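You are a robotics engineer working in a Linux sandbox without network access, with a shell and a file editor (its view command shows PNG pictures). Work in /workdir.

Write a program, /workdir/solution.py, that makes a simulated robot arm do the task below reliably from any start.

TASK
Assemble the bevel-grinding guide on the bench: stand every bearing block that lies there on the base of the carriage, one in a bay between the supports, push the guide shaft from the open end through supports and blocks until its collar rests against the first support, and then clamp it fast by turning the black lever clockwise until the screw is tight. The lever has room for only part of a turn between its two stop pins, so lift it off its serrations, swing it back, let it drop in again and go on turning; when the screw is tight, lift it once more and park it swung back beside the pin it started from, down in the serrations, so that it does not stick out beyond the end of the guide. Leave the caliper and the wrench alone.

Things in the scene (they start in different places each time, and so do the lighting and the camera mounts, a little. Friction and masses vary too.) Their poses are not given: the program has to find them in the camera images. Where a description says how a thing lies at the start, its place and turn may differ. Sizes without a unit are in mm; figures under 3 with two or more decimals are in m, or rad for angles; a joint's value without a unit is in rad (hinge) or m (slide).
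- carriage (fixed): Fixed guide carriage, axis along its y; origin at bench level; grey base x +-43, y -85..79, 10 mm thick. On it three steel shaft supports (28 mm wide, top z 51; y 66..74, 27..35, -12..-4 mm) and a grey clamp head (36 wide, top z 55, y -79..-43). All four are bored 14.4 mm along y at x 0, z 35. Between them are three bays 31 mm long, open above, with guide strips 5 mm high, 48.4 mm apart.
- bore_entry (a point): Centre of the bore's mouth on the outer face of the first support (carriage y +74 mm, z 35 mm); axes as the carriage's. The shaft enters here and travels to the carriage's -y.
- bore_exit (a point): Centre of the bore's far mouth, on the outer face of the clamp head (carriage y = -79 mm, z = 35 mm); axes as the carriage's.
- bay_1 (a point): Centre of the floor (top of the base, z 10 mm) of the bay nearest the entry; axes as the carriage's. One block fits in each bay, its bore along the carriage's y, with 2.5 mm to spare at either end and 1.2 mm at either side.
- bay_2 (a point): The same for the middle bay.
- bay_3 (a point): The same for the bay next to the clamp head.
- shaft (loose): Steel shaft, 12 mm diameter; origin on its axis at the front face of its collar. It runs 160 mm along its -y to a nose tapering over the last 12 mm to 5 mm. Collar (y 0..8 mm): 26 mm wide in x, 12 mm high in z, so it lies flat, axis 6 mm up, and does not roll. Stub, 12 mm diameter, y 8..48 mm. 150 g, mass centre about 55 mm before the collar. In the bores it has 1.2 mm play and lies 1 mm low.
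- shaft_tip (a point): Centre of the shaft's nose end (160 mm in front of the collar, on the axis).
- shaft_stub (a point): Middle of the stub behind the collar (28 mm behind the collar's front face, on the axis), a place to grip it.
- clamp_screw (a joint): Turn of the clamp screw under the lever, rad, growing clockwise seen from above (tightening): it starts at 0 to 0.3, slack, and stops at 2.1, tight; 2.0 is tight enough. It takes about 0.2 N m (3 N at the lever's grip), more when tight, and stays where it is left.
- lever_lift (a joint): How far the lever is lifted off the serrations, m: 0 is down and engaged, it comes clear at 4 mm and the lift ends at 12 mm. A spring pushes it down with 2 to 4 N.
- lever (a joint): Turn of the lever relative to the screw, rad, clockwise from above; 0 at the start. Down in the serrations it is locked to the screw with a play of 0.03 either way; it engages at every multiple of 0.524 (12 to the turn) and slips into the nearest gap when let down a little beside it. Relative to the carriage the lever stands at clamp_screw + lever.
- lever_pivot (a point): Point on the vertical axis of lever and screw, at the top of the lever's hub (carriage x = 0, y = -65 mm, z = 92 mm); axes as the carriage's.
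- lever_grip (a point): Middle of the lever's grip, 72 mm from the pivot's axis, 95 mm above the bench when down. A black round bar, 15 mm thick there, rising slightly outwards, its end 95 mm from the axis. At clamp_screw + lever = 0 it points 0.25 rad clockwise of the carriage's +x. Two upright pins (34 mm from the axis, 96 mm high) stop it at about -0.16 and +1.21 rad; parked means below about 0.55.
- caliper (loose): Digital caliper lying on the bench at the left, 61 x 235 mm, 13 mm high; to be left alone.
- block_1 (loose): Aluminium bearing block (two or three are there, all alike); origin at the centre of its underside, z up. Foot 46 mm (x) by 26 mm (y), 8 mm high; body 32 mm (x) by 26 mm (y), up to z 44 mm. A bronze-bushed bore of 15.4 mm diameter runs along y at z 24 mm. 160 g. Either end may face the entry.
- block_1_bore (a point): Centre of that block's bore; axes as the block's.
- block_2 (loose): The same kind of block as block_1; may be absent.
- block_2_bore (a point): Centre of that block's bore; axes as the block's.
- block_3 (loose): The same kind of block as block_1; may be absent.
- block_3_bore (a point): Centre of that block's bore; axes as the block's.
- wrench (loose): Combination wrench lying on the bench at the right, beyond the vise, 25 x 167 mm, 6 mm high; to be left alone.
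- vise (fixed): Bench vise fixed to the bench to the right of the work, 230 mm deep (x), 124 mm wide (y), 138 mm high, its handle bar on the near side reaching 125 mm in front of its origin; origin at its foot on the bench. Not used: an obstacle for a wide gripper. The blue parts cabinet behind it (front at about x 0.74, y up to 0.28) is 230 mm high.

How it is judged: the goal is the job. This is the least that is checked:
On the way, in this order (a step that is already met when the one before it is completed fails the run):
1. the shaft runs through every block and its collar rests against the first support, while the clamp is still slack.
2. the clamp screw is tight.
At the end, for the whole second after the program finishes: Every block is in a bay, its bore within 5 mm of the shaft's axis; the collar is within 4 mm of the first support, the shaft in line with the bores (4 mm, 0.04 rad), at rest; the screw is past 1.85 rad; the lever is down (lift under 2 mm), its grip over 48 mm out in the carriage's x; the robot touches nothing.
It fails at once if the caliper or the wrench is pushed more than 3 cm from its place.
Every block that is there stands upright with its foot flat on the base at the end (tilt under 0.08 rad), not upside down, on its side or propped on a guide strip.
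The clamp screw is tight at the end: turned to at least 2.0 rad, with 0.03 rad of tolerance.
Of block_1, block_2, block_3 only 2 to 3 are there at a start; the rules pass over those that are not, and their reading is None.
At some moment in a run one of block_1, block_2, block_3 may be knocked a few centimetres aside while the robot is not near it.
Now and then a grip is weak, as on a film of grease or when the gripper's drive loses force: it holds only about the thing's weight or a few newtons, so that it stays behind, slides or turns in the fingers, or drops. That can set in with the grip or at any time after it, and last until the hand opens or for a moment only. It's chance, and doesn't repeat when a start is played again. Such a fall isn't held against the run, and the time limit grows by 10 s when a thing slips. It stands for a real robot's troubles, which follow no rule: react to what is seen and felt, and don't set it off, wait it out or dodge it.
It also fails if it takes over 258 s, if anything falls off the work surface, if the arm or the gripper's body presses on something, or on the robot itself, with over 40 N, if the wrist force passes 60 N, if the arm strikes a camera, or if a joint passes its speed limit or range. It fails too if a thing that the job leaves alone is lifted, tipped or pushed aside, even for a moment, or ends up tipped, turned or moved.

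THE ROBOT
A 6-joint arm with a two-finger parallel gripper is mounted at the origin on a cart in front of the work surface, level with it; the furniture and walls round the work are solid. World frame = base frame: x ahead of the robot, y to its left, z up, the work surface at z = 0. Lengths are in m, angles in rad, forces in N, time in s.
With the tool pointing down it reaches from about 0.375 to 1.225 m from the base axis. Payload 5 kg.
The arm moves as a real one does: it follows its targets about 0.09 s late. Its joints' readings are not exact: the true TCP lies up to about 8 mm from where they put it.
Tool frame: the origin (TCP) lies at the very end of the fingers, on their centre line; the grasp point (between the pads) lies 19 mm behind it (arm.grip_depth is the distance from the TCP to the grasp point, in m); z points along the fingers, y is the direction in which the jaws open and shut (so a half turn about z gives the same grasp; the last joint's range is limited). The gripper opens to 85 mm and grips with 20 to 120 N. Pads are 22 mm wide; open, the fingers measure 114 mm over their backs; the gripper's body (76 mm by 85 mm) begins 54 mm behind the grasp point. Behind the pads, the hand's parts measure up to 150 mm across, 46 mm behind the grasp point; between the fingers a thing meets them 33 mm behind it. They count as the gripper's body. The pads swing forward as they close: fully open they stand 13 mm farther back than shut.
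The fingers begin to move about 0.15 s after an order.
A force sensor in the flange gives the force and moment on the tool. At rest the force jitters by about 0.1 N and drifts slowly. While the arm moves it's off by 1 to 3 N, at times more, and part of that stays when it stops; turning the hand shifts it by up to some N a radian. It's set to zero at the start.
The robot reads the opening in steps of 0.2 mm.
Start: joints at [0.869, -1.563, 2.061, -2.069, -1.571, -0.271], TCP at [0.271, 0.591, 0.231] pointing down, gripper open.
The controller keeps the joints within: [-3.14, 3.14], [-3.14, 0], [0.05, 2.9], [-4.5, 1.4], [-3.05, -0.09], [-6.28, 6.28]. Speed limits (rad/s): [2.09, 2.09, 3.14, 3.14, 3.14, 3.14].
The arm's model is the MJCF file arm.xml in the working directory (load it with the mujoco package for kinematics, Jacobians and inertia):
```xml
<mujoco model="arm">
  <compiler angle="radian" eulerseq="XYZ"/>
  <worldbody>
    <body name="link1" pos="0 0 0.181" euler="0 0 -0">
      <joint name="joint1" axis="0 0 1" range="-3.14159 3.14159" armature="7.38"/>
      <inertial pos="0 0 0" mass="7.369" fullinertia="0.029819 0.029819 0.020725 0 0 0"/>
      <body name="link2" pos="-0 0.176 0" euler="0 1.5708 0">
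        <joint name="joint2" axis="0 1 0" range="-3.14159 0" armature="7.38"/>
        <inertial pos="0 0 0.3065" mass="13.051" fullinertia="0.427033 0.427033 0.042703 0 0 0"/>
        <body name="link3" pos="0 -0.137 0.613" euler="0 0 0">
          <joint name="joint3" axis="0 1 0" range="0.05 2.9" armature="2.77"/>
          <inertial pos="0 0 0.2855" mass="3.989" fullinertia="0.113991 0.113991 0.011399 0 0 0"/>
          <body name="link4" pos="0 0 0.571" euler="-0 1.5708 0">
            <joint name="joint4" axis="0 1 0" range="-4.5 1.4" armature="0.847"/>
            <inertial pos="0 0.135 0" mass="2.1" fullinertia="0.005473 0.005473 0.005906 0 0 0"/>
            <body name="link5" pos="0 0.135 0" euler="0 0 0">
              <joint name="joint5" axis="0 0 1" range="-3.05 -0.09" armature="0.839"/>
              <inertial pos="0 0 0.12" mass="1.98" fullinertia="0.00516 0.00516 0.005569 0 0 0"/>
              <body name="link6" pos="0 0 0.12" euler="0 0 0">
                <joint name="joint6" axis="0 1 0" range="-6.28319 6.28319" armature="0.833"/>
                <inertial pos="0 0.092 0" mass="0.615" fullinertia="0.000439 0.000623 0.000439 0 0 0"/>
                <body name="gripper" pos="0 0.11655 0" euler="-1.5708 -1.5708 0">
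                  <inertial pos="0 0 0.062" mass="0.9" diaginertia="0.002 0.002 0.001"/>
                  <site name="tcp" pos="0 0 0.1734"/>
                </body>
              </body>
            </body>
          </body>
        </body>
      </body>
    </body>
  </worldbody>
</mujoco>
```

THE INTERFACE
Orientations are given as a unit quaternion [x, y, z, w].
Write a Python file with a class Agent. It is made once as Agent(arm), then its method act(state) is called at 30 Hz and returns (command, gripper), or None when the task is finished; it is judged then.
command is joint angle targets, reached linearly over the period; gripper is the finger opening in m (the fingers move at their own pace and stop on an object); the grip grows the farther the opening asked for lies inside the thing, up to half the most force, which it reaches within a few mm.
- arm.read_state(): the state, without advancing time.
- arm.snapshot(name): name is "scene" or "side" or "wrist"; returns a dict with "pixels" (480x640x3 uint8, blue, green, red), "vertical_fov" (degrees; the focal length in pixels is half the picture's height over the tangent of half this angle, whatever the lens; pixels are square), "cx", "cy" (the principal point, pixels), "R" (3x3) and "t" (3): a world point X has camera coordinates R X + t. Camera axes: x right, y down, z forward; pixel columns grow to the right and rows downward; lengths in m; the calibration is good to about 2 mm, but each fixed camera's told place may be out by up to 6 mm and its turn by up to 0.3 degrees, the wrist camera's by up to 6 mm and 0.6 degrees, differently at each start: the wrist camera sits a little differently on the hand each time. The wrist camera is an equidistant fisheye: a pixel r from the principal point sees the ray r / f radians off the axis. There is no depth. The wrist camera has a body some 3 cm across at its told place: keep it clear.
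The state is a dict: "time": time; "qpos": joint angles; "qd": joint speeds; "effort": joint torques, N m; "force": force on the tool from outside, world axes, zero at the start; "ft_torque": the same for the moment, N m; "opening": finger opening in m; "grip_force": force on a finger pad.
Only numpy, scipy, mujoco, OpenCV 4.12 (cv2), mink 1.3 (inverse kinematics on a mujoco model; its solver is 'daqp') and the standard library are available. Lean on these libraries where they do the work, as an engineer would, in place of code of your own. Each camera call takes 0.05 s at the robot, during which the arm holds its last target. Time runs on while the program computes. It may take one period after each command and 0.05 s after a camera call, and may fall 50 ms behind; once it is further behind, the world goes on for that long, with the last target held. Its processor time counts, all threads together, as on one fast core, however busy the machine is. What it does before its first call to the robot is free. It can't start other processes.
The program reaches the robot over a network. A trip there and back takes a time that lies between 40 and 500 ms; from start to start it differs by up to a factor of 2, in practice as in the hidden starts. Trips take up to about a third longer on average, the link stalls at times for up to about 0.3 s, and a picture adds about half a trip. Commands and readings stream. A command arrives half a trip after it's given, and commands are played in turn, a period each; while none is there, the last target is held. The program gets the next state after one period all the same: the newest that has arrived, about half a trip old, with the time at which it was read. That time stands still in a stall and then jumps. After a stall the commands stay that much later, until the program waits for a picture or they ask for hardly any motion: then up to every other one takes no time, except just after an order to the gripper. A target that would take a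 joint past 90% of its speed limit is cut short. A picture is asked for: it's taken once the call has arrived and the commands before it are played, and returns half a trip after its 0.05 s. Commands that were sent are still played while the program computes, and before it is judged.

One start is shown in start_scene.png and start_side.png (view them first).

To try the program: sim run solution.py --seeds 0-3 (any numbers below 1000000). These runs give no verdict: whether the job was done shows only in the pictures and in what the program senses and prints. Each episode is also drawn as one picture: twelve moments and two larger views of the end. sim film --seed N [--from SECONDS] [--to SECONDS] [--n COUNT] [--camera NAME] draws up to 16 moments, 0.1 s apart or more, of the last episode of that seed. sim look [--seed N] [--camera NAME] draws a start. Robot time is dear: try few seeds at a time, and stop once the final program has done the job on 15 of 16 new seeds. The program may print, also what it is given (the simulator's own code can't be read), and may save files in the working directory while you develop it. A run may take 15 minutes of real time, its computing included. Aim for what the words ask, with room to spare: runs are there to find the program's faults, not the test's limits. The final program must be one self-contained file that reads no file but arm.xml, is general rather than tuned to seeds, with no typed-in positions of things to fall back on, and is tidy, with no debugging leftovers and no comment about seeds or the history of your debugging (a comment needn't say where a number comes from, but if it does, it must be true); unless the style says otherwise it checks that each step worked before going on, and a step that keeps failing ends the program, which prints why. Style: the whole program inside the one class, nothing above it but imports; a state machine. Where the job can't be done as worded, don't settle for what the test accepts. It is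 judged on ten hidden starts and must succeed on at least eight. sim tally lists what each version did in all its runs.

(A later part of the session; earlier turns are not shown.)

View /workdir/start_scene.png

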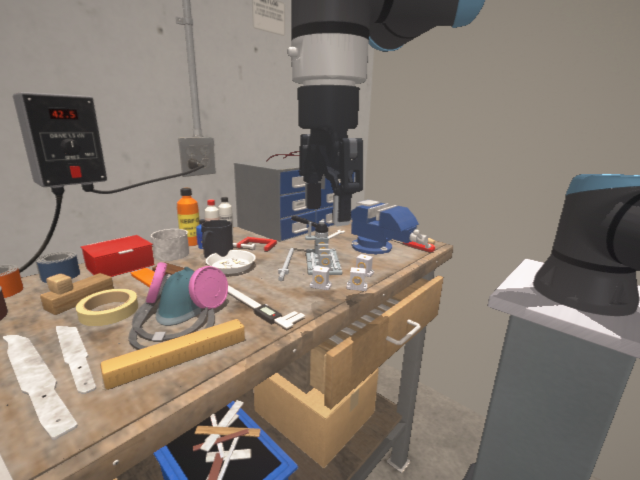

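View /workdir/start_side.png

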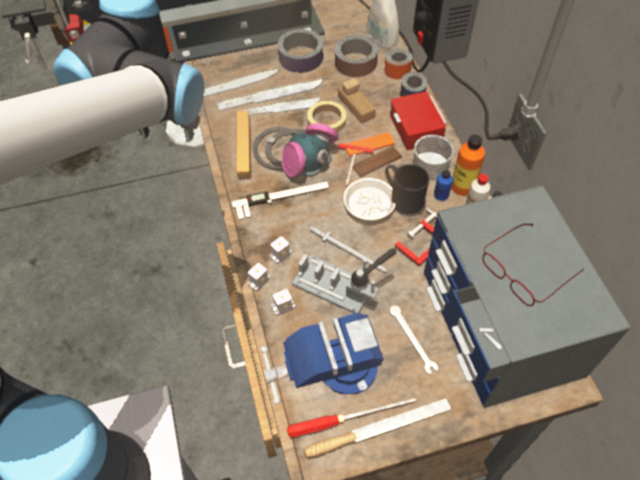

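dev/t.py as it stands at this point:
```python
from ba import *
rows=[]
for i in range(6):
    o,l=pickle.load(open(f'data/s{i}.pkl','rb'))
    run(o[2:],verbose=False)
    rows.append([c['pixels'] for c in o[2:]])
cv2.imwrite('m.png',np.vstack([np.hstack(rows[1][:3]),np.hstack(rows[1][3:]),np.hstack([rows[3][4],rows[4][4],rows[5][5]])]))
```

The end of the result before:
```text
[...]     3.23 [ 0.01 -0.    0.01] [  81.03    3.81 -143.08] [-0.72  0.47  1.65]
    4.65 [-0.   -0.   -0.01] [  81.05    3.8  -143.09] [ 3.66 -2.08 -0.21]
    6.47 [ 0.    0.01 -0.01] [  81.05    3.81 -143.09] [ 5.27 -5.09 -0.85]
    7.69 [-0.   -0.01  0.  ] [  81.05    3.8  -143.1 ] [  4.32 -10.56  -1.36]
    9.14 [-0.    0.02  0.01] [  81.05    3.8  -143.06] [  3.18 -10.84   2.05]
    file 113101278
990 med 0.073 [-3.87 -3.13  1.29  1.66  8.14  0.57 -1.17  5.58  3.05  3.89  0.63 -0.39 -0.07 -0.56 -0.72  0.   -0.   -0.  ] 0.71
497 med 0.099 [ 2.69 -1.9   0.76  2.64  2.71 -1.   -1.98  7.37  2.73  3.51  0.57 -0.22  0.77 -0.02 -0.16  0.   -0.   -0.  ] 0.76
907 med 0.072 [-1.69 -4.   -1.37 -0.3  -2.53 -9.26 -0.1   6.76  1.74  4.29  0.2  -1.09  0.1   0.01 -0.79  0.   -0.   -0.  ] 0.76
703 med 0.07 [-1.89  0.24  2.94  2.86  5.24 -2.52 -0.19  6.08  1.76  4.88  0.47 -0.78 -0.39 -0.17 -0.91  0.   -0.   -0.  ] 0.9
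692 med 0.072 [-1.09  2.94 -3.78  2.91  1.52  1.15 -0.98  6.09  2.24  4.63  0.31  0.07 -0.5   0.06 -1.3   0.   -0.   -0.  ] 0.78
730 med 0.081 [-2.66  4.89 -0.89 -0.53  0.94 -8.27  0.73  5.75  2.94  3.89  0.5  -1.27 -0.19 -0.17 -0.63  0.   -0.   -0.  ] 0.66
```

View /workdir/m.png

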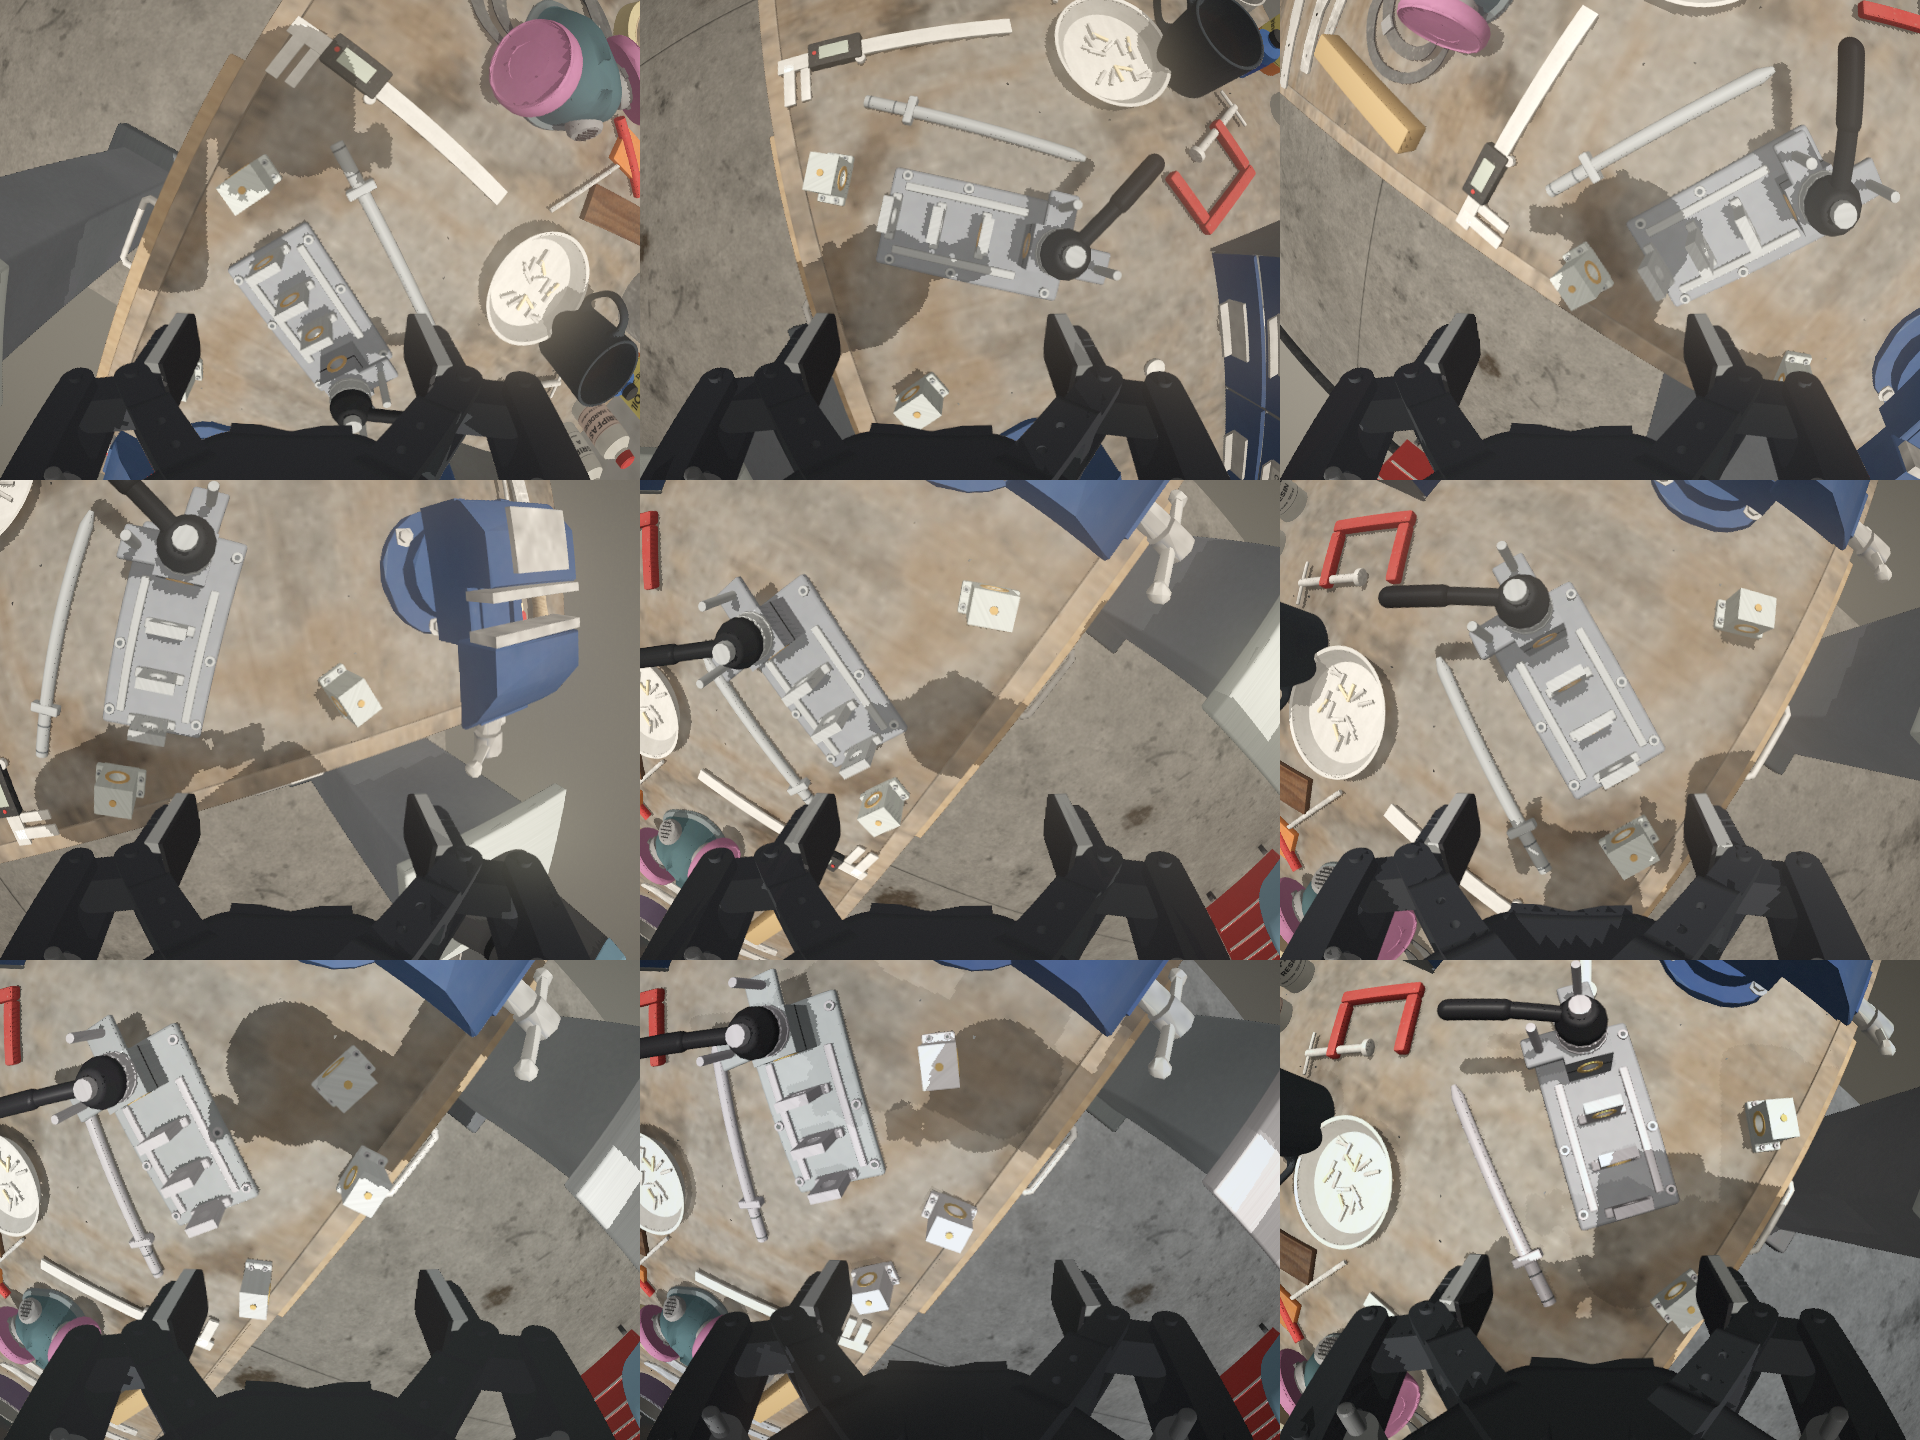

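```bash
cd /workdir; cat > dev/p_head.py <<'E'
import itertools
from types import SimpleNamespace

import cv2
import mink
import mujoco
import numpy as np
from numpy.lib.stride_tricks import sliding_window_view
from scipy.optimize import least_squares
from scipy.spatial.transform import Rotation


class Agent:
    WORK_AREA = np.array([[0.33, 0.13], [0.72, 0.60]])
    def __init__(self, arm):
        cv2.setNumThreads(1)
        self.arm = arm
        self.model = mujoco.MjModel.from_xml_path("arm.xml")
        self.data = mujoco.MjData(self.model)
        self.errors = np.zeros(15)
        self.nominal_mount = None
        self.build_shapes()
E
cat > dev/p_geom.py <<'E'

    # ------------------------------------------------------------------ geometry

    @staticmethod
    def pose(x=0.0, y=0.0, z=0.0, yaw=0.0, pitch=0.0, roll=0.0):
        frame = np.eye(4)
        frame[:3, :3] = Rotation.from_euler("ZYX", [yaw, pitch, roll]).as_matrix()
        frame[:3, 3] = x, y, z
        return frame

    @staticmethod
    def nudge(twist):
        """The transform made of a shift and a rotation vector."""
        frame = np.eye(4)
        frame[:3, :3] = cv2.Rodrigues(np.array(twist[3:], float))[0]
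        frame[:3, 3] = twist[:3]
        return frame

    @staticmethod
    def to_world(frame, points):
        return points @ frame[:3, :3].T + frame[:3, 3]

    @staticmethod
    def to_local(frame, points):
        return (points - frame[:3, 3]) @ frame[:3, :3]

    @staticmethod
    def yaw_of(frame):
        return np.arctan2(frame[1, 0], frame[0, 0])

    @staticmethod
    def wrap(angle, period=2 * np.pi):
        return (angle + period / 2) % period - period / 2

    @staticmethod
    def unit(vectors):
        return vectors / (np.linalg.norm(vectors, axis=-1, keepdims=True) + 1e-12)

    def build_shapes(self):
        """Describe each thing, in mm, by edge samples (to see it) and boxes (to avoid it).

        An edge sample is a point, a tangent and a signed radius; a sample with a radius
        stands for the outline of a round bar around that point.
        """
        def line(a, b, step=3.0, radii=(0, 0)):
            a, b = np.array(a, float), np.array(b, float)
            count = max(1, round(np.linalg.norm(b - a) / step))
            share = (np.arange(count)[:, None] + 0.5) / count
            return np.hstack([(a + share * (b - a)) / 1e3, np.tile(self.unit(b - a), (count, 1)),
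                              np.interp(share, [0, 1], radii) / 1e3])

        def rect(x0, x1, y0, y1, z, step=3.0):
            corners = [(x0, y0, z), (x1, y0, z), (x1, y1, z), (x0, y1, z)]
            return np.vstack([line(corners[i - 1], corners[i], step) for i in range(4)])

        def post(x0, x1, y0, y1, z0, z1):
            sides = [line((x, y, z0), (x, y, z1), 5) for x in (x0, x1) for y in (y0, y1)]
            return np.vstack([rect(x0, x1, y0, y1, z1)] + sides)

        def ring(centre, radius, axis, count=16):
            turn = np.linspace(0, 2 * np.pi, count, endpoint=False)[:, None]
            u, v = np.delete(np.eye(3), axis, 0)
            points = centre + radius * (np.cos(turn) * u + np.sin(turn) * v)
            return np.hstack([points / 1e3, np.cos(turn) * v - np.sin(turn) * u, 0 * turn])

        def bar(a, b, r0, r1, step=5.0):
            return np.vstack([line(a, b, step, (s * r0, s * r1)) for s in (-1, 1)])

        def shape(edges, boxes):
            limits = np.array(boxes, float).reshape(-1, 3, 2) / 1e3
            return SimpleNamespace(edges=np.vstack(edges), low=limits[..., 0], high=limits[..., 1])

        supports = [(-14, 14, y, y + 8, 10, 51) for y in (66, 27, -12)]
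        strips = [(24.2, 30.2, -43, 66, 10, 15), (-30.2, -24.2, -43, 66, 10, 15)]
        self.carriage_shape = shape(
            [rect(-43, 43, -85, 79, 9.5, 6)] + [post(*box[:4], 18, 51) for box in supports]
            + [rect(*box[:4], 15, 6) for box in strips]
            + [ring((0, y, 35), r, 1) for y in (74, 66, 35, 27, -4, -12, -43) for r in (7.2, 9.5)],
            [(-43, 43, -85, 79, 0, 9.5), (-18, 18, -79, -43, 10, 55), (-16, 16, -81, -49, 55, 92)]
            + supports + strips)
        body = (-16, 16, -13, 13, 8, 44)
        self.block_shape = shape(
            [post(*body), post(16, 23, -13, 13, 0, 8), post(-23, -16, -13, 13, 0, 8),
             rect(-23, 23, -13, 13, 0), ring((0, 0, 47), 3, 2, 8)]
            + [ring((0, y, 24), r, 1) for y in (-13, 13) for r in (7.7, 10)],
            [body, (-23, 23, -13, 13, 0, 8)])
        self.shaft_shape = shape(
            [bar((0, -148, 0), (0, 0, 0), 6, 6, 8), bar((0, -160, 0), (0, -148, 0), 2.5, 6, 3),
             bar((0, 8, 0), (0, 48, 0), 6, 6), rect(-13, 13, 0, 8, 6, 2)],
            [(-4, 4, -160, 48, -4, 4), (-13, 13, 0, 8, -6, 6)])
        self.lever_shape = shape([bar((54, 0, 92), (88, 0, 97.5), 7.5, 7.5, 2)], [(15, 95, -6, 6, 84, 102)])
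E
cat > dev/p_vis.py <<'E'

    # --------------------------------------------------------------- calibration

    def forward(self, joints, errors):
        """True TCP pose in the bench's frame for the joint readings.

        The errors are those of the camera mount (6), the joint readings (6) and the
        bench's height and tilt (3).
        """
        self.data.qpos[:] = joints + errors[6:12]
        mujoco.mj_kinematics(self.model, self.data)
        frame = np.eye(4)
        frame[:3, :3] = self.data.site("tcp").xmat.reshape(3, 3)
        frame[:3, 3] = self.data.site("tcp").xpos
        return self.base_pose(errors) @ frame

    def base_pose(self, errors):
        return self.nudge([0, 0, *errors[12:], 0])

    def camera_pose(self, joints, errors):
        return self.forward(joints, errors) @ self.nominal_mount @ self.nudge(errors[:6])

    def project(self, camera, points):
        local = self.to_local(camera, points)
        radius = np.hypot(local[..., 0], local[..., 1]) + 1e-9
        scale = self.focal * np.arctan2(radius, local[..., 2]) / radius
        return local[..., :2] * scale[..., None] + self.centre

    def onto_bench(self, camera, pixels):
        offset = (pixels - self.centre) / self.focal
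        angle = np.linalg.norm(offset, axis=1, keepdims=True)
        rays = np.hstack([offset * np.sinc(angle / np.pi), np.cos(angle)]) @ camera[:3, :3].T
        return camera[:2, 3] - rays[:, :2] * camera[2, 3] / rays[:, 2:]

    def plan_map(self, view, origin, size, cell, height):
        """For cv2.remap: the pixels that show a level grid at the given height."""
        rows, columns = np.indices(size[::-1])
        grid = np.dstack([origin[0] + columns * cell, origin[1] + rows * cell,
                          np.full(rows.shape, height)])
        return self.project(view.camera, grid).astype(np.float32)

    def make_view(self, shot, joints):
        """A wrist picture with its pose, its shadow-proof colours and a mask without the hand."""
        if self.nominal_mount is None:
            told = np.eye(4)
            told[:3, :3], told[:3, 3] = shot["R"], shot["t"]
            self.nominal_mount = np.linalg.inv(told @ self.forward(joints, np.zeros(15)))
            self.focal = len(shot["pixels"]) / 2 / np.tan(np.radians(shot["vertical_fov"]) / 2)
            self.centre = np.array([shot["cx"], shot["cy"]])
        pixels = shot["pixels"]
        mixing = np.float32([[1 / 3, 1 / 3, 1 / 3], [-1.2, 0, 1.2], [-0.6, 1.2, -0.6]])
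        colours = cv2.transform(cv2.log(cv2.GaussianBlur(np.float32(pixels), (0, 0), 0.6) + 50), mixing)
        dark = cv2.inRange(pixels, (0, 0, 0), (62, 62, 62))
        dark[:295] = 0
        dark[-30:] = 255
        labels = cv2.connectedComponents(dark)[1]
        hand = cv2.dilate(np.uint8(labels == labels[-1, 0]), np.ones((9, 31), np.uint8))
        return SimpleNamespace(pixels=pixels, colours=colours, free=1 - hand, joints=np.array(joints),
                               camera=self.camera_pose(joints, self.errors))

    def match_bench(self, views, levels):
        """Pixel pairs that show the same bit of the bench's texture in two views."""
        cell, origin = 0.0008, self.WORK_AREA[0]
        size = (np.ptp(self.WORK_AREA, axis=0) / cell).astype(int)
        plans, masks, matches = [], [], []
        for view in views:
            where = self.plan_map(view, origin, size, cell, 0.0)
            light, warmth, _ = cv2.split(cv2.remap(view.colours, where, None, cv2.INTER_LINEAR))
            detail = cv2.GaussianBlur(light, (0, 0), 0.8) - cv2.GaussianBlur(light, (0, 0), 4 + levels)
            plans.append(np.uint8(128 + 127 * np.tanh(18 * detail)))
            free = cv2.remap(view.free, where, None, cv2.INTER_NEAREST) > 0
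            bench = free & (warmth > np.median(warmth[free]) - 0.15)
            masks.append(np.uint8(cv2.blur(np.float32(bench), (21, 21)) > 0.95))
        for i in range(len(views) - 1):
            corners = cv2.goodFeaturesToTrack(plans[i], 300, 0.003, 14, mask=masks[i], blockSize=11)
            for j in range(i + 1, len(views) if corners is not None else 0):
                first = corners[masks[j][tuple(corners[:, 0, ::-1].astype(int).T)] > 0]
                if len(first) == 0:
                    continue
                second, found, misfit = cv2.calcOpticalFlowPyrLK(
                    plans[i], plans[j], first, None, winSize=(23, 23), maxLevel=levels)
                good = (found[:, 0] > 0) & (misfit[:, 0] < 12)
                spots = [np.pad(p[good, 0] * cell + origin, ((0, 0), (0, 1))) for p in (first, second)]
                matches.append((i, j, self.project(views[i].camera, spots[0]),
                                self.project(views[j].camera, spots[1])))
        return matches

    def calibrate(self, views):
        """Find the errors that make all views of the bench agree; tell whether they then do."""
        spread = np.array([0.004] * 3 + [0.007] * 3 + [0.001] + [0.004] * 4 + [0.001] + [0.002] * 3)

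        def disagreement(scaled, matches, noise):
            cameras = [self.camera_pose(view.joints, scaled * spread) for view in views]
            gaps = [self.onto_bench(cameras[i], a) - self.onto_bench(cameras[j], b)
                    for i, j, a, b in matches]
            return np.concatenate([gap.ravel() / noise for gap in gaps] + [scaled / 2])

        for levels, noise in ((3, 0.002), (2, 0.0005), (0, 0.0002)):
            fit = least_squares(disagreement, self.errors / spread, loss="cauchy", max_nfev=12,
                                args=(self.match_bench(views, levels), noise))
            self.errors = fit.x * spread
            for view in views:
                view.camera = self.camera_pose(view.joints, self.errors)
        self.cal_info=(len(fit.fun)//2,np.median(np.abs(fit.fun))*.2)
        return len(fit.fun) > 400 and np.median(np.abs(fit.fun)) < 1.5

    # -------------------------------------------------------------------- vision

    def hidden(self, points, eye, solids):
        """Which of the points the boxes of the (shape, pose) solids hide from the eye."""
        result = np.zeros(len(points), bool)
        for shape, frame in solids:
            start = self.to_local(frame, points)[:, None]
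            ray = self.to_local(frame, eye) - start + 1e-9
            near, far = (shape.low + 2e-4 - start) / ray, (shape.high - 2e-4 - start) / ray
            enter, leave = np.minimum(near, far).max(2), np.maximum(near, far).min(2)
            result |= ((enter < leave) & (leave > 0)).any(1)
        return result

    def outline(self, shape, frame, view, solids):
        """The shape's edge samples that the view shows: points, pixels and image normals."""
        eye = view.camera[:3, 3]
        points = self.to_world(frame, shape.edges[:, :3])
        tangents = shape.edges[:, 3:6] @ frame[:3, :3].T
        points = points + shape.edges[:, 6:] * self.unit(np.cross(tangents, eye - points))
        pixels = self.project(view.camera, points)
        seen = cv2.remap(view.free, np.float32(pixels[None]), None, cv2.INTER_NEAREST)[0] > 0
        seen &= (pixels > 6).all(1) & (pixels[:, 0] < view.free.shape[1] - 7)
        seen &= ~self.hidden(points, eye, [(shape, frame), *solids])
        along = self.unit(self.project(view.camera, points + 1e-4 * tangents) - pixels)
        return points[seen], pixels[seen], along[seen, ::-1] * [1, -1]

    def find_edges(self, view, pixels, normals, reach):
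        """Offset along each normal to the best edge within reach (pixels), and its clarity 0..1."""
        steps = np.arange(-reach - 1, reach + 1.1, 0.5)
        spots = (pixels[:, None, None] + normals[:, None, None] * steps[:, None, None]
                 + (normals[:, ::-1] * [1, -1])[:, None, None] * np.array([[-1.2], [0], [1.2]]))
        strip = cv2.remap(view.colours, np.float32(spots).reshape(len(pixels), -1, 2), None,
                          cv2.INTER_LINEAR).reshape(len(pixels), -1, 3, 3)
        across = np.linalg.norm((strip[:, 2:] - strip[:, :-2]).mean(2), axis=2)
        along = np.linalg.norm(strip[:, 2:-2, 2] - strip[:, 2:-2, 0], axis=2) / 2.4
        before, here, after = across[:, :-2], across[:, 1:-1], across[:, 2:]
        clarity = here ** 2 / (here ** 2 + 0.025 ** 2 + 6 * along ** 2) * ((here >= before) & (here > after))
        merit = clarity * here ** 0.25 * np.exp(-(steps[2:-2] / reach) ** 2)
        best = np.arange(len(pixels)), merit.argmax(1)
        bend = np.maximum(2 * here[best] - before[best] - after[best], 1e-6)
        fraction = np.clip((after[best] - before[best]) / bend, -1, 1) / 4
        return steps[2:-2][best[1]] + fraction, clarity[best]

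    def fit(self, shape, frame, views, free, solids=(), reaches=(6, 4, 3, 2, 2)):
        """Move the shape onto its edges in the views; return its pose and a score 0..1.

        free lists the motions allowed, 0..2 along and 3..5 about the shape's own axes.
        """
        free, score = list(free), 0.0
        damping = np.diag(np.array([150.0] * 3 + [5.0] * 3)[free])
        for reach in reaches:
            slopes, offsets, clarities = [], [], []
            for view in views:
                points, pixels, normals = self.outline(shape, frame, view, solids)
                if len(points) < 8:
                    continue
                offset, clarity = self.find_edges(view, pixels, normals, reach)
                moved = self.project(view.camera, points[:, None] + 1e-4 * frame[:3, :3].T)
                slope = np.einsum("nij,nj->ni", moved - pixels[:, None], normals) / 1e-4
                slopes.append(np.hstack([slope, np.cross(self.to_local(frame, points), slope)]))
                offsets.append(offset)
                clarities.append(clarity)
            if not slopes:
                return frame, 0.0
            slope, offset, clarity = np.vstack(slopes)[:, free], np.hstack(offsets), np.hstack(clarities)
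            twist, misfit = np.zeros(6), offset
            for _ in range(3 if free else 0):
                weight = clarity / np.hypot(1, misfit / (0.3 * reach))
                twist[free] = np.linalg.lstsq(np.vstack([slope * weight[:, None], damping]),
                                              np.pad(offset * weight, (0, len(free))), rcond=None)[0]
                misfit = offset - slope @ twist[free]
            frame = frame @ self.nudge(twist)
            score = np.sum(clarity * np.exp(-0.5 * misfit ** 2)) / (len(misfit) + 5)
        return frame, score

    def edge_layer(self, views, origin, size, cell, height):
        """Evidence, over a level grid, for an edge at that height in each of 12 directions."""
        doubled = np.arange(12, dtype=np.float32)[:, None, None] * np.pi / 6
        total, count = 0.0, 1.0
        for view in views:
            where = self.plan_map(view, origin, size, cell, height)
            plan = cv2.remap(view.colours, where, None, cv2.INTER_LINEAR, borderMode=cv2.BORDER_REPLICATE)
            dx, dy = (cv2.Scharr(plan, -1, *order, scale=1 / 16) for order in ((1, 0), (0, 1)))
            cosine, sine = (np.einsum("ijk->ij", part) for part in (dy * dy - dx * dx, -2 * dx * dy))
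            power = np.hypot(cosine, sine) + 1e-9
            free = cv2.remap(view.free, where, None, cv2.INTER_NEAREST)
            match = np.maximum(np.cos(doubled) * (cosine / power) + np.sin(doubled) * (sine / power), 0)
            total = total + (match * match * match - 0.21) * (free * power / (power + 0.06 ** 2))
            count = count + np.float32(free)
        return np.array([cv2.GaussianBlur(part, (3, 3), 0.6) for part in total / count])

    def search(self, shape, views, area, stances, yaws, keep):
        """Likely poses of the shape within the area, best first.

        A stance is a pose at x = y = 0; it is tried at every yaw and place. Up to `keep`
        places are returned for each stance.
        """
        cell, rise = 0.002, 0.003
        margin = int(np.linalg.norm(shape.edges[:, :3], axis=1).max() / cell) + 6
        size = (np.ptp(area, axis=0) / cell).astype(int) + 1
        layers, found = {}, []
        for stance in stances:
            tangents = shape.edges[:, 3:6] @ stance[:3, :3].T
            points = (self.to_world(stance, shape.edges[:, :3])
                      + shape.edges[:, 6:] * self.unit(np.cross(tangents, [0, 0, 1])))
            eyes = np.array([[0.2, 0.2, 1], [-0.2, 0.2, 1], [0.2, -0.2, 1], [-0.2, -0.2, 1]])
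            covered = np.any([self.hidden(points, eye, [(shape, stance)]) for eye in eyes], axis=0)
            used = np.flatnonzero(~covered & (np.abs(tangents[:, 2]) < 0.75))
            used = used[::1 + len(used) // 100]
            points, bearings = points[used], np.arctan2(tangents[used, 1], tangents[used, 0])
            levels = np.rint(points[:, 2] / rise).astype(int).tolist()
            for level in set(levels) - set(layers):
                layer = self.edge_layer(views, area[0] - margin * cell, size + 2 * margin, cell, level * rise)
                layers[level] = sliding_window_view(layer, size[::-1], axis=(1, 2))
            spots = np.outer(np.exp(1j * yaws), points[:, 0] + 1j * points[:, 1]) / cell
            index = np.rint([np.add.outer(yaws, bearings) * 12 / np.pi, spots.imag + margin, spots.real + margin])
            scores = np.zeros((len(yaws), size[1], size[0]), np.float32)
            for score, samples in zip(scores, index.astype(int).transpose(1, 2, 0).tolist()):
                for level, (direction, row, column) in zip(levels, samples):
                    score += layers[level][direction % 12, row, column]
            best = scores.max(0) / (len(points) + 10)
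            for _ in range(keep):
                _, merit, _, (column, row) = cv2.minMaxLoc(best)
                x, y = area[0] + cell * np.array([column, row])
                found.append((merit, self.pose(x, y, yaw=yaws[scores[:, row, column].argmax()]) @ stance))
                cv2.circle(best, (column, row), 8, -1.0, -1)
        self.merits=sorted([round(f[0],2) for f in found])[::-1]
        return [frame for _, frame in sorted(found, key=lambda item: -item[0])]
E
cat dev/p_head.py dev/p_geom.py dev/p_vis.py > dev/per.py
cat > dev/util.py <<'E'
import numpy as np,cv2,pickle,time
np.set_printoptions(precision=2,suppress=True,linewidth=170)
from scipy.spatial.transform import Rotation as Rot
def ps(T): return str((T[:3,3]*1e3).round(1))+str(np.degrees(Rot.from_matrix(T[:3,:3]).as_euler('ZYX')).round(2))
def draw(a,v,things,k=3,crop=None):
    im=cv2.resize(v.pixels,None,fx=k,fy=k,interpolation=cv2.INTER_CUBIC)
    for sh,T in things:
        P,px,n=a.outline(sh,T,v,[t for t in things if t[1] is not T])
        for p in px: cv2.circle(im,tuple(np.rint((p+.5)*k-.5).astype(int).tolist()),1,(0,0,255),-1)
    if crop is not None:
        c=a.project(v.camera,crop[0])*k; im=cv2.getRectSubPix(im,crop[1],tuple(map(float,c)))
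    return im
E
cat > dev/t.py <<'E'
from util import *
from per import Agent
out=[]
for i in range(6):
    o,l=pickle.load(open(f'data/s{i}.pkl','rb'))
    a=Agent(None);t=time.time()
    V=[a.make_view(c,c['st']['qpos']) for c in o[2:]];t1=time.time()
    print(i,a.calibrate(V),a.cal_info,a.errors*1e3,t1-t,time.time()-t1)
    th=[]
    for nm,sh,z,yaws,keep in [('car',a.carriage_shape,0,np.arange(0,6.28,.05),2),('shaft',a.shaft_shape,.006,np.arange(0,6.28,.03),2),('blk',a.block_shape,0,np.arange(0,3.14,.13),6)]:
        t=time.time();C=a.search(sh,V,a.WORK_AREA,[a.pose(z=z)],yaws,keep);print(' ',nm,a.merits,round(time.time()-t,2))
        for j,c in enumerate(C):
            t=time.time();T,s=a.fit(sh,c,V,(0,1,5));dt=time.time()-t;T6,s6=a.fit(sh,T,V,range(6),reaches=(2,2,2))
            print('    ',ps(T),round(s,2),ps(T6),round(s6,2),round(dt,3))
            if j==0 or s>.55: th.append((nm,T))
    out.append((V,th,a.errors,a.nominal_mount,a.focal,a.centre))
pickle.dump(out,open('data/fit.pkl','wb'))
E
OMP_NUM_THREADS=1 python3 dev/t.py
```

```text
0 True (1003, np.float64(0.08005032156310765)) [-4.01 -3.17  1.33  1.69  8.54  0.2  -0.07  6.46  2.35  4.11  0.57 -0.05 -0.14 -0.15 -1.1 ] 0.06515693664550781 2.2135863304138184
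  car [0.32, 0.28] 0.6
     [497.3 341.3   0. ][43.27  0.    0.  ] 0.55 [497.4 341.3  -0.4][43.26 -0.16 -0.04] 0.55 0.143
     [481.5 358.    0. ][-136.67    0.      0.  ] 0.47 [481.5 358.1  -0.4][-136.65    0.11   -0.15] 0.47 0.125
  shaft [0.31, 0.24] 0.86
     [511.8 481.1   6. ][49.77  0.    0.  ] 0.76 [511.8 481.2   5.8][49.8  -0.29  0.05] 0.76 0.041
     [591.  414.1   6. ][-130.25    0.      0.  ] 0.5 [591.2 414.1   5.6][-130.18   -5.22   -0.16] 0.51 0.037
  blk [0.31, 0.28, 0.15, 0.15, 0.14, 0.13] 0.26
     [375. 325.   0.][84.36  0.    0.  ] 0.68 [374.9 325.1   0.2][84.28 -0.1   0.27] 0.68 0.05
     [406.9 249.6   0. ][103.43   0.     0.  ] 0.61 [406.9 249.7   0.1][103.41  -0.1   -0.01] 0.61 0.044
     [519.4 325.6   0. ][51.48  0.    0.  ] 0.2 [520.1 325.5   0.1][52.09 -0.67 -1.11] 0.2 0.055
     [717.3 321.3   0. ][119.59   0.     0.  ] 0.17 [717.6 321.7   0.2][118.91  -0.59  -0.85] 0.18 0.039
     [441.4 528.9   0. ][7.36 0.   0.  ] 0.12 [443.2 529.1  -0.2][ 7.05 -2.74 -0.11] 0.13 0.042
     [719.1 300.8   0. ][28.99  0.    0.  ] 0.12 [722.1 297.3  -4.3][26.55  1.8  -3.17] 0.13 0.036
1 True (1027, np.float64(0.0717084086441222)) [ 2.69 -1.86  0.75  2.67  2.7  -1.08  0.14  6.56  2.96  3.72  0.71 -0.02 -0.16 -0.02 -1.22] 0.03230929374694824 2.0369246006011963
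  car [0.31, 0.28] 0.71
     [504.5 338.9   0. ][61.92  0.    0.  ] 0.59 [504.2 339.1  -0.7][61.95 -0.05  0.4 ] 0.6 0.141
     [484.1 349.7   0. ][-118.13    0.      0.  ] 0.51 [483.7 350.   -0.4][-118.1    -0.02   -0.57] 0.52 0.136
  shaft [0.31, 0.22] 0.8
     [483.9 458.6   6. ][59.1  0.   0. ] 0.6 [483.9 458.7   5.4][58.95  1.06 -0.52] 0.62 0.038
     [405.6 548.6   6. ][82.9  0.   0. ] 0.45 [405.  549.5   4.3][82.78 -3.01 -0.19] 0.48 0.028
  blk [0.31, 0.29, 0.14, 0.13, 0.13, 0.12] 0.24
     [397.7 420.5   0. ][63.48  0.    0.  ] 0.71 [397.6 420.5  -0.1][63.46  0.02  0.11] 0.71 0.054
     [418.4 205.5   0. ][22.67  0.    0.  ] 0.65 [418.1 205.3   0.1][22.69  0.73 -0.14] 0.66 0.045
     [721.  321.7   0. ][28.37  0.    0.  ] 0.15 [719.3 322.1   2.8][27.88 -0.75 -0.6 ] 0.15 0.035
     [493.5 343.8   0. ][152.28   0.     0.  ] 0.22 [493.8 343.5  -0.4][152.42   1.07   0.15] 0.23 0.051
     [432.1 522.7   0. ][2.05 0.   0.  ] 0.1 [432.1 523.2  -0.4][ 1.79 -0.23  0.52] 0.1 0.04
     [462.7 366.3   0. ][62.48  0.    0.  ] 0.2 [462.1 367.5   2.1][62.33 -1.2   2.54] 0.23 0.053
2 True (1499, np.float64(0.06696721821752849)) [ -1.72  -3.97  -1.41  -0.37  -2.36 -10.1   -0.08   6.37   1.97   4.56   0.32  -0.12  -0.27   0.08  -1.06] 0.04152703285217285 1.8319878578186035
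  car [0.34, 0.3] 0.66
     [559.5 276.9   0. ][44.77  0.    0.  ] 0.66 [559.4 277.1  -0.6][44.78 -0.23  0.33] 0.67 0.134
     [543.3 293.3   0. ][-135.28    0.      0.  ] 0.57 [543.2 293.5  -0.3][-135.25    0.23   -0.41] 0.58 0.118
  shaft [0.33, 0.25] 0.7
     [571.7 409.4   6. ][32.11  0.    0.  ] 0.59 [571.8 409.7   5.1][32.11  0.68 -0.07] 0.6 0.024
     [627.8 320.7   6. ][-147.7    0.     0. ] 0.37 [627.7 321.    5. ][-147.69   -7.54   -0.38] 0.39 0.021
  blk [0.35, 0.32, 0.26, 0.16, 0.16, 0.15] 0.17
     [471.2 384.1   0. ][150.93   0.     0.  ] 0.67 [471.3 384.5   0.1][150.65  -0.27  -0.68] 0.68 0.035
     [482.3 478.4   0. ][54.81  0.    0.  ] 0.66 [482.4 478.6   0. ][54.71 -0.47  0.06] 0.66 0.032
     [402.8 170.4   0. ][12.8  0.   0. ] 0.67 [402.5 170.3   0.1][12.69  0.7  -0.08] 0.67 0.022
     [433.7 547.7   0. ][4.35 0.   0.  ] 0.12 [432.7 548.7  -1.1][4.26 1.51 1.02] 0.13 0.023
     [548.7 278.7   0. ][45.8  0.   0. ] 0.24 [547.8 280.1   0.3][45.21 -0.45  2.56] 0.23 0.032
     [575.8 268.9   0. ][52.37  0.    0.  ] 0.22 [576.5 269.7   1.8][52.19 -1.75 -1.06] 0.25 0.035
3 True (732, np.float64(0.06646766835788354)) [-1.95  0.25  2.92  2.83  5.49 -3.16 -0.11  6.15  1.69  5.18  0.52 -0.1  -0.81  0.29 -1.33] 0.02831244468688965 1.3394687175750732
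  car [0.3, 0.26] 0.45
     [519.9 322.8   0. ][54.57  0.    0.  ] 0.54 [520.  322.9  -0.4][54.55 -0.24 -0.15] 0.54 0.086
     [501.2 336.1   0. ][-125.49    0.      0.  ] 0.48 [501.5 336.   -0.6][-125.49    0.16    0.43] 0.48 0.085
  shaft [0.3, 0.24] 0.62
     [511.8 441.5   6. ][45.01  0.    0.  ] 0.59 [511.9 441.6   5.3][44.97  0.22 -0.08] 0.6 0.024
     [473.3 554.1   6. ][92.48  0.    0.  ] 0.38 [474.  555.5   3.4][91.2  -5.12 -2.31] 0.4 0.017
  blk [0.31, 0.24, 0.21, 0.15, 0.14, 0.13] 0.17
     [386.1 420.4   0. ][115.18   0.     0.  ] 0.64 [386.1 420.3  -0. ][115.21   0.18   0.  ] 0.64 0.036
     [426.6 208.6   0. ][76.64  0.    0.  ] 0.6 [426.6 208.3   0.1][76.84  0.51 -0.18] 0.6 0.03
     [365.7 270.2   0. ][94.6  0.   0. ] 0.58 [365.8 270.3   0.1][94.57 -0.03 -0.22] 0.58 0.029
     [453.  528.2   0. ][7.43 0.   0.  ] 0.1 [453.1 526.2   3.9][ 6.11  1.41 -0.2 ] 0.11 0.031
     [716.4 322.3   0. ][120.06   0.     0.  ] 0.16 [715.2 321.6   2.2][118.13   2.39   0.01] 0.17 0.023
     [718.7 301.1   0. ][29.26  0.    0.  ] 0.13 [718.7 301.2  -1.1][30.23  0.64  1.52] 0.14 0.027
4 True (824, np.float64(0.06970858069299535)) [-1.11  2.91 -3.74  2.87  1.56  1.19 -0.2   6.5   2.22  4.25  0.25  0.01 -0.38  0.36 -1.28] 0.029508590698242188 1.4711670875549316
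  car [0.32, 0.28] 0.69
     [536.8 298.1   0. ][44.48  0.    0.  ] 0.63 [536.9 298.1  -0.5][44.5  -0.03  0.01] 0.63 0.135
     [520.7 314.6   0. ][-135.59    0.      0.  ] 0.55 [520.5 314.8  -0.2][-135.57   -0.01   -0.4 ] 0.55 0.113
  shaft [0.29, 0.23] 0.7
     [558.1 421.5   6. ][35.55  0.    0.  ] 0.59 [558.2 421.6   5. ][35.51  3.95  0.13] 0.62 0.021
     [411.  554.6   6. ][96.65  0.    0.  ] 0.46 [410.5 555.4   4.5][96.49 -3.83 -0.26] 0.48 0.019
  blk [0.31, 0.3, 0.29, 0.16, 0.14, 0.14] 0.14
     [407.  435.4   0. ][48.56  0.    0.  ] 0.69 [407.  435.4   0.2][48.69  0.22  0.07] 0.69 0.032
     [382.9 328.3   0. ][8.7 0.  0. ] 0.68 [382.6 328.3  -0. ][8.68 0.59 0.07] 0.68 0.03
     [461.1 216.3   0. ][128.1   0.    0. ] 0.71 [461.1 216.1  -0.2][128.12   0.24   0.3 ] 0.71 0.032
     [554.7 289.3   0. ][44.04  0.    0.  ] 0.27 [555.2 289.6   1.3][44.44 -1.26 -0.87] 0.29 0.034
     [438.2 531.5   0. ][7.98 0.   0.  ] 0.11 [440.1 530.5   0.4][ 9.04 -2.47 -1.7 ] 0.12 0.027
     [533.5 305.3   0. ][41.57  0.    0.  ] 0.18 [532.5 305.    1.9][42.05  2.19 -0.2 ] 0.19 0.036
5 True (1091, np.float64(0.0707209299899425)) [-2.79  4.91 -0.91 -0.49  1.39 -9.26  0.    6.22  2.72  4.15  0.49 -0.15 -0.51  0.12 -1.3 ] 0.026861906051635742 1.3168671131134033
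  car [0.35, 0.31] 0.38
     [506.  302.7   0. ][49.29  0.    0.  ] 0.63 [505.9 302.9  -0.4][49.3  -0.23  0.35] 0.64 0.083
     [488.6 317.7   0. ][-130.77    0.      0.  ] 0.55 [488.3 318.   -0.2][-130.71    0.21   -0.62] 0.56 0.102
  shaft [0.31, 0.24] 0.64
     [502.7 427.7   6. ][57.53  0.    0.  ] 0.65 [502.7 427.8   5.3][57.48  1.93 -0.3 ] 0.65 0.025
     [420.4 572.    6. ][86.65  0.    0.  ] 0.43 [420.  572.9   4.2][86.42 -4.97 -0.47] 0.46 0.015
  blk [0.29, 0.29, 0.16, 0.14, 0.14, 0.14] 0.18
     [372.4 388.3   0. ][71.58  0.    0.  ] 0.69 [372.3 388.3  -0.2][71.66  0.22  0.19] 0.7 0.035
     [389.5 221.3   0. ][132.16   0.     0.  ] 0.7 [389.2 221.1  -0.4][132.24   0.07   0.32] 0.71 0.026
     [445.  547.5   0. ][-0.06  0.    0.  ] 0.14 [444.7 545.   -0. ][-1.58  0.31 -3.55] 0.15 0.023
     [408.8 239.1   0. ][132.   0.   0.] 0.19 [408.6 238.8   0.1][132.11   0.14   0.54] 0.2 0.026
     [497.9 310.7   0. ][138.49   0.     0.  ] 0.24 [497.3 310.4   1.6][138.61  -0.29   2.15] 0.26 0.035
     [524.5 297.2   0. ][49.04  0.    0.  ] 0.3 [524.  297.    2.5][49.25  1.2  -0.34] 0.3 0.036
```

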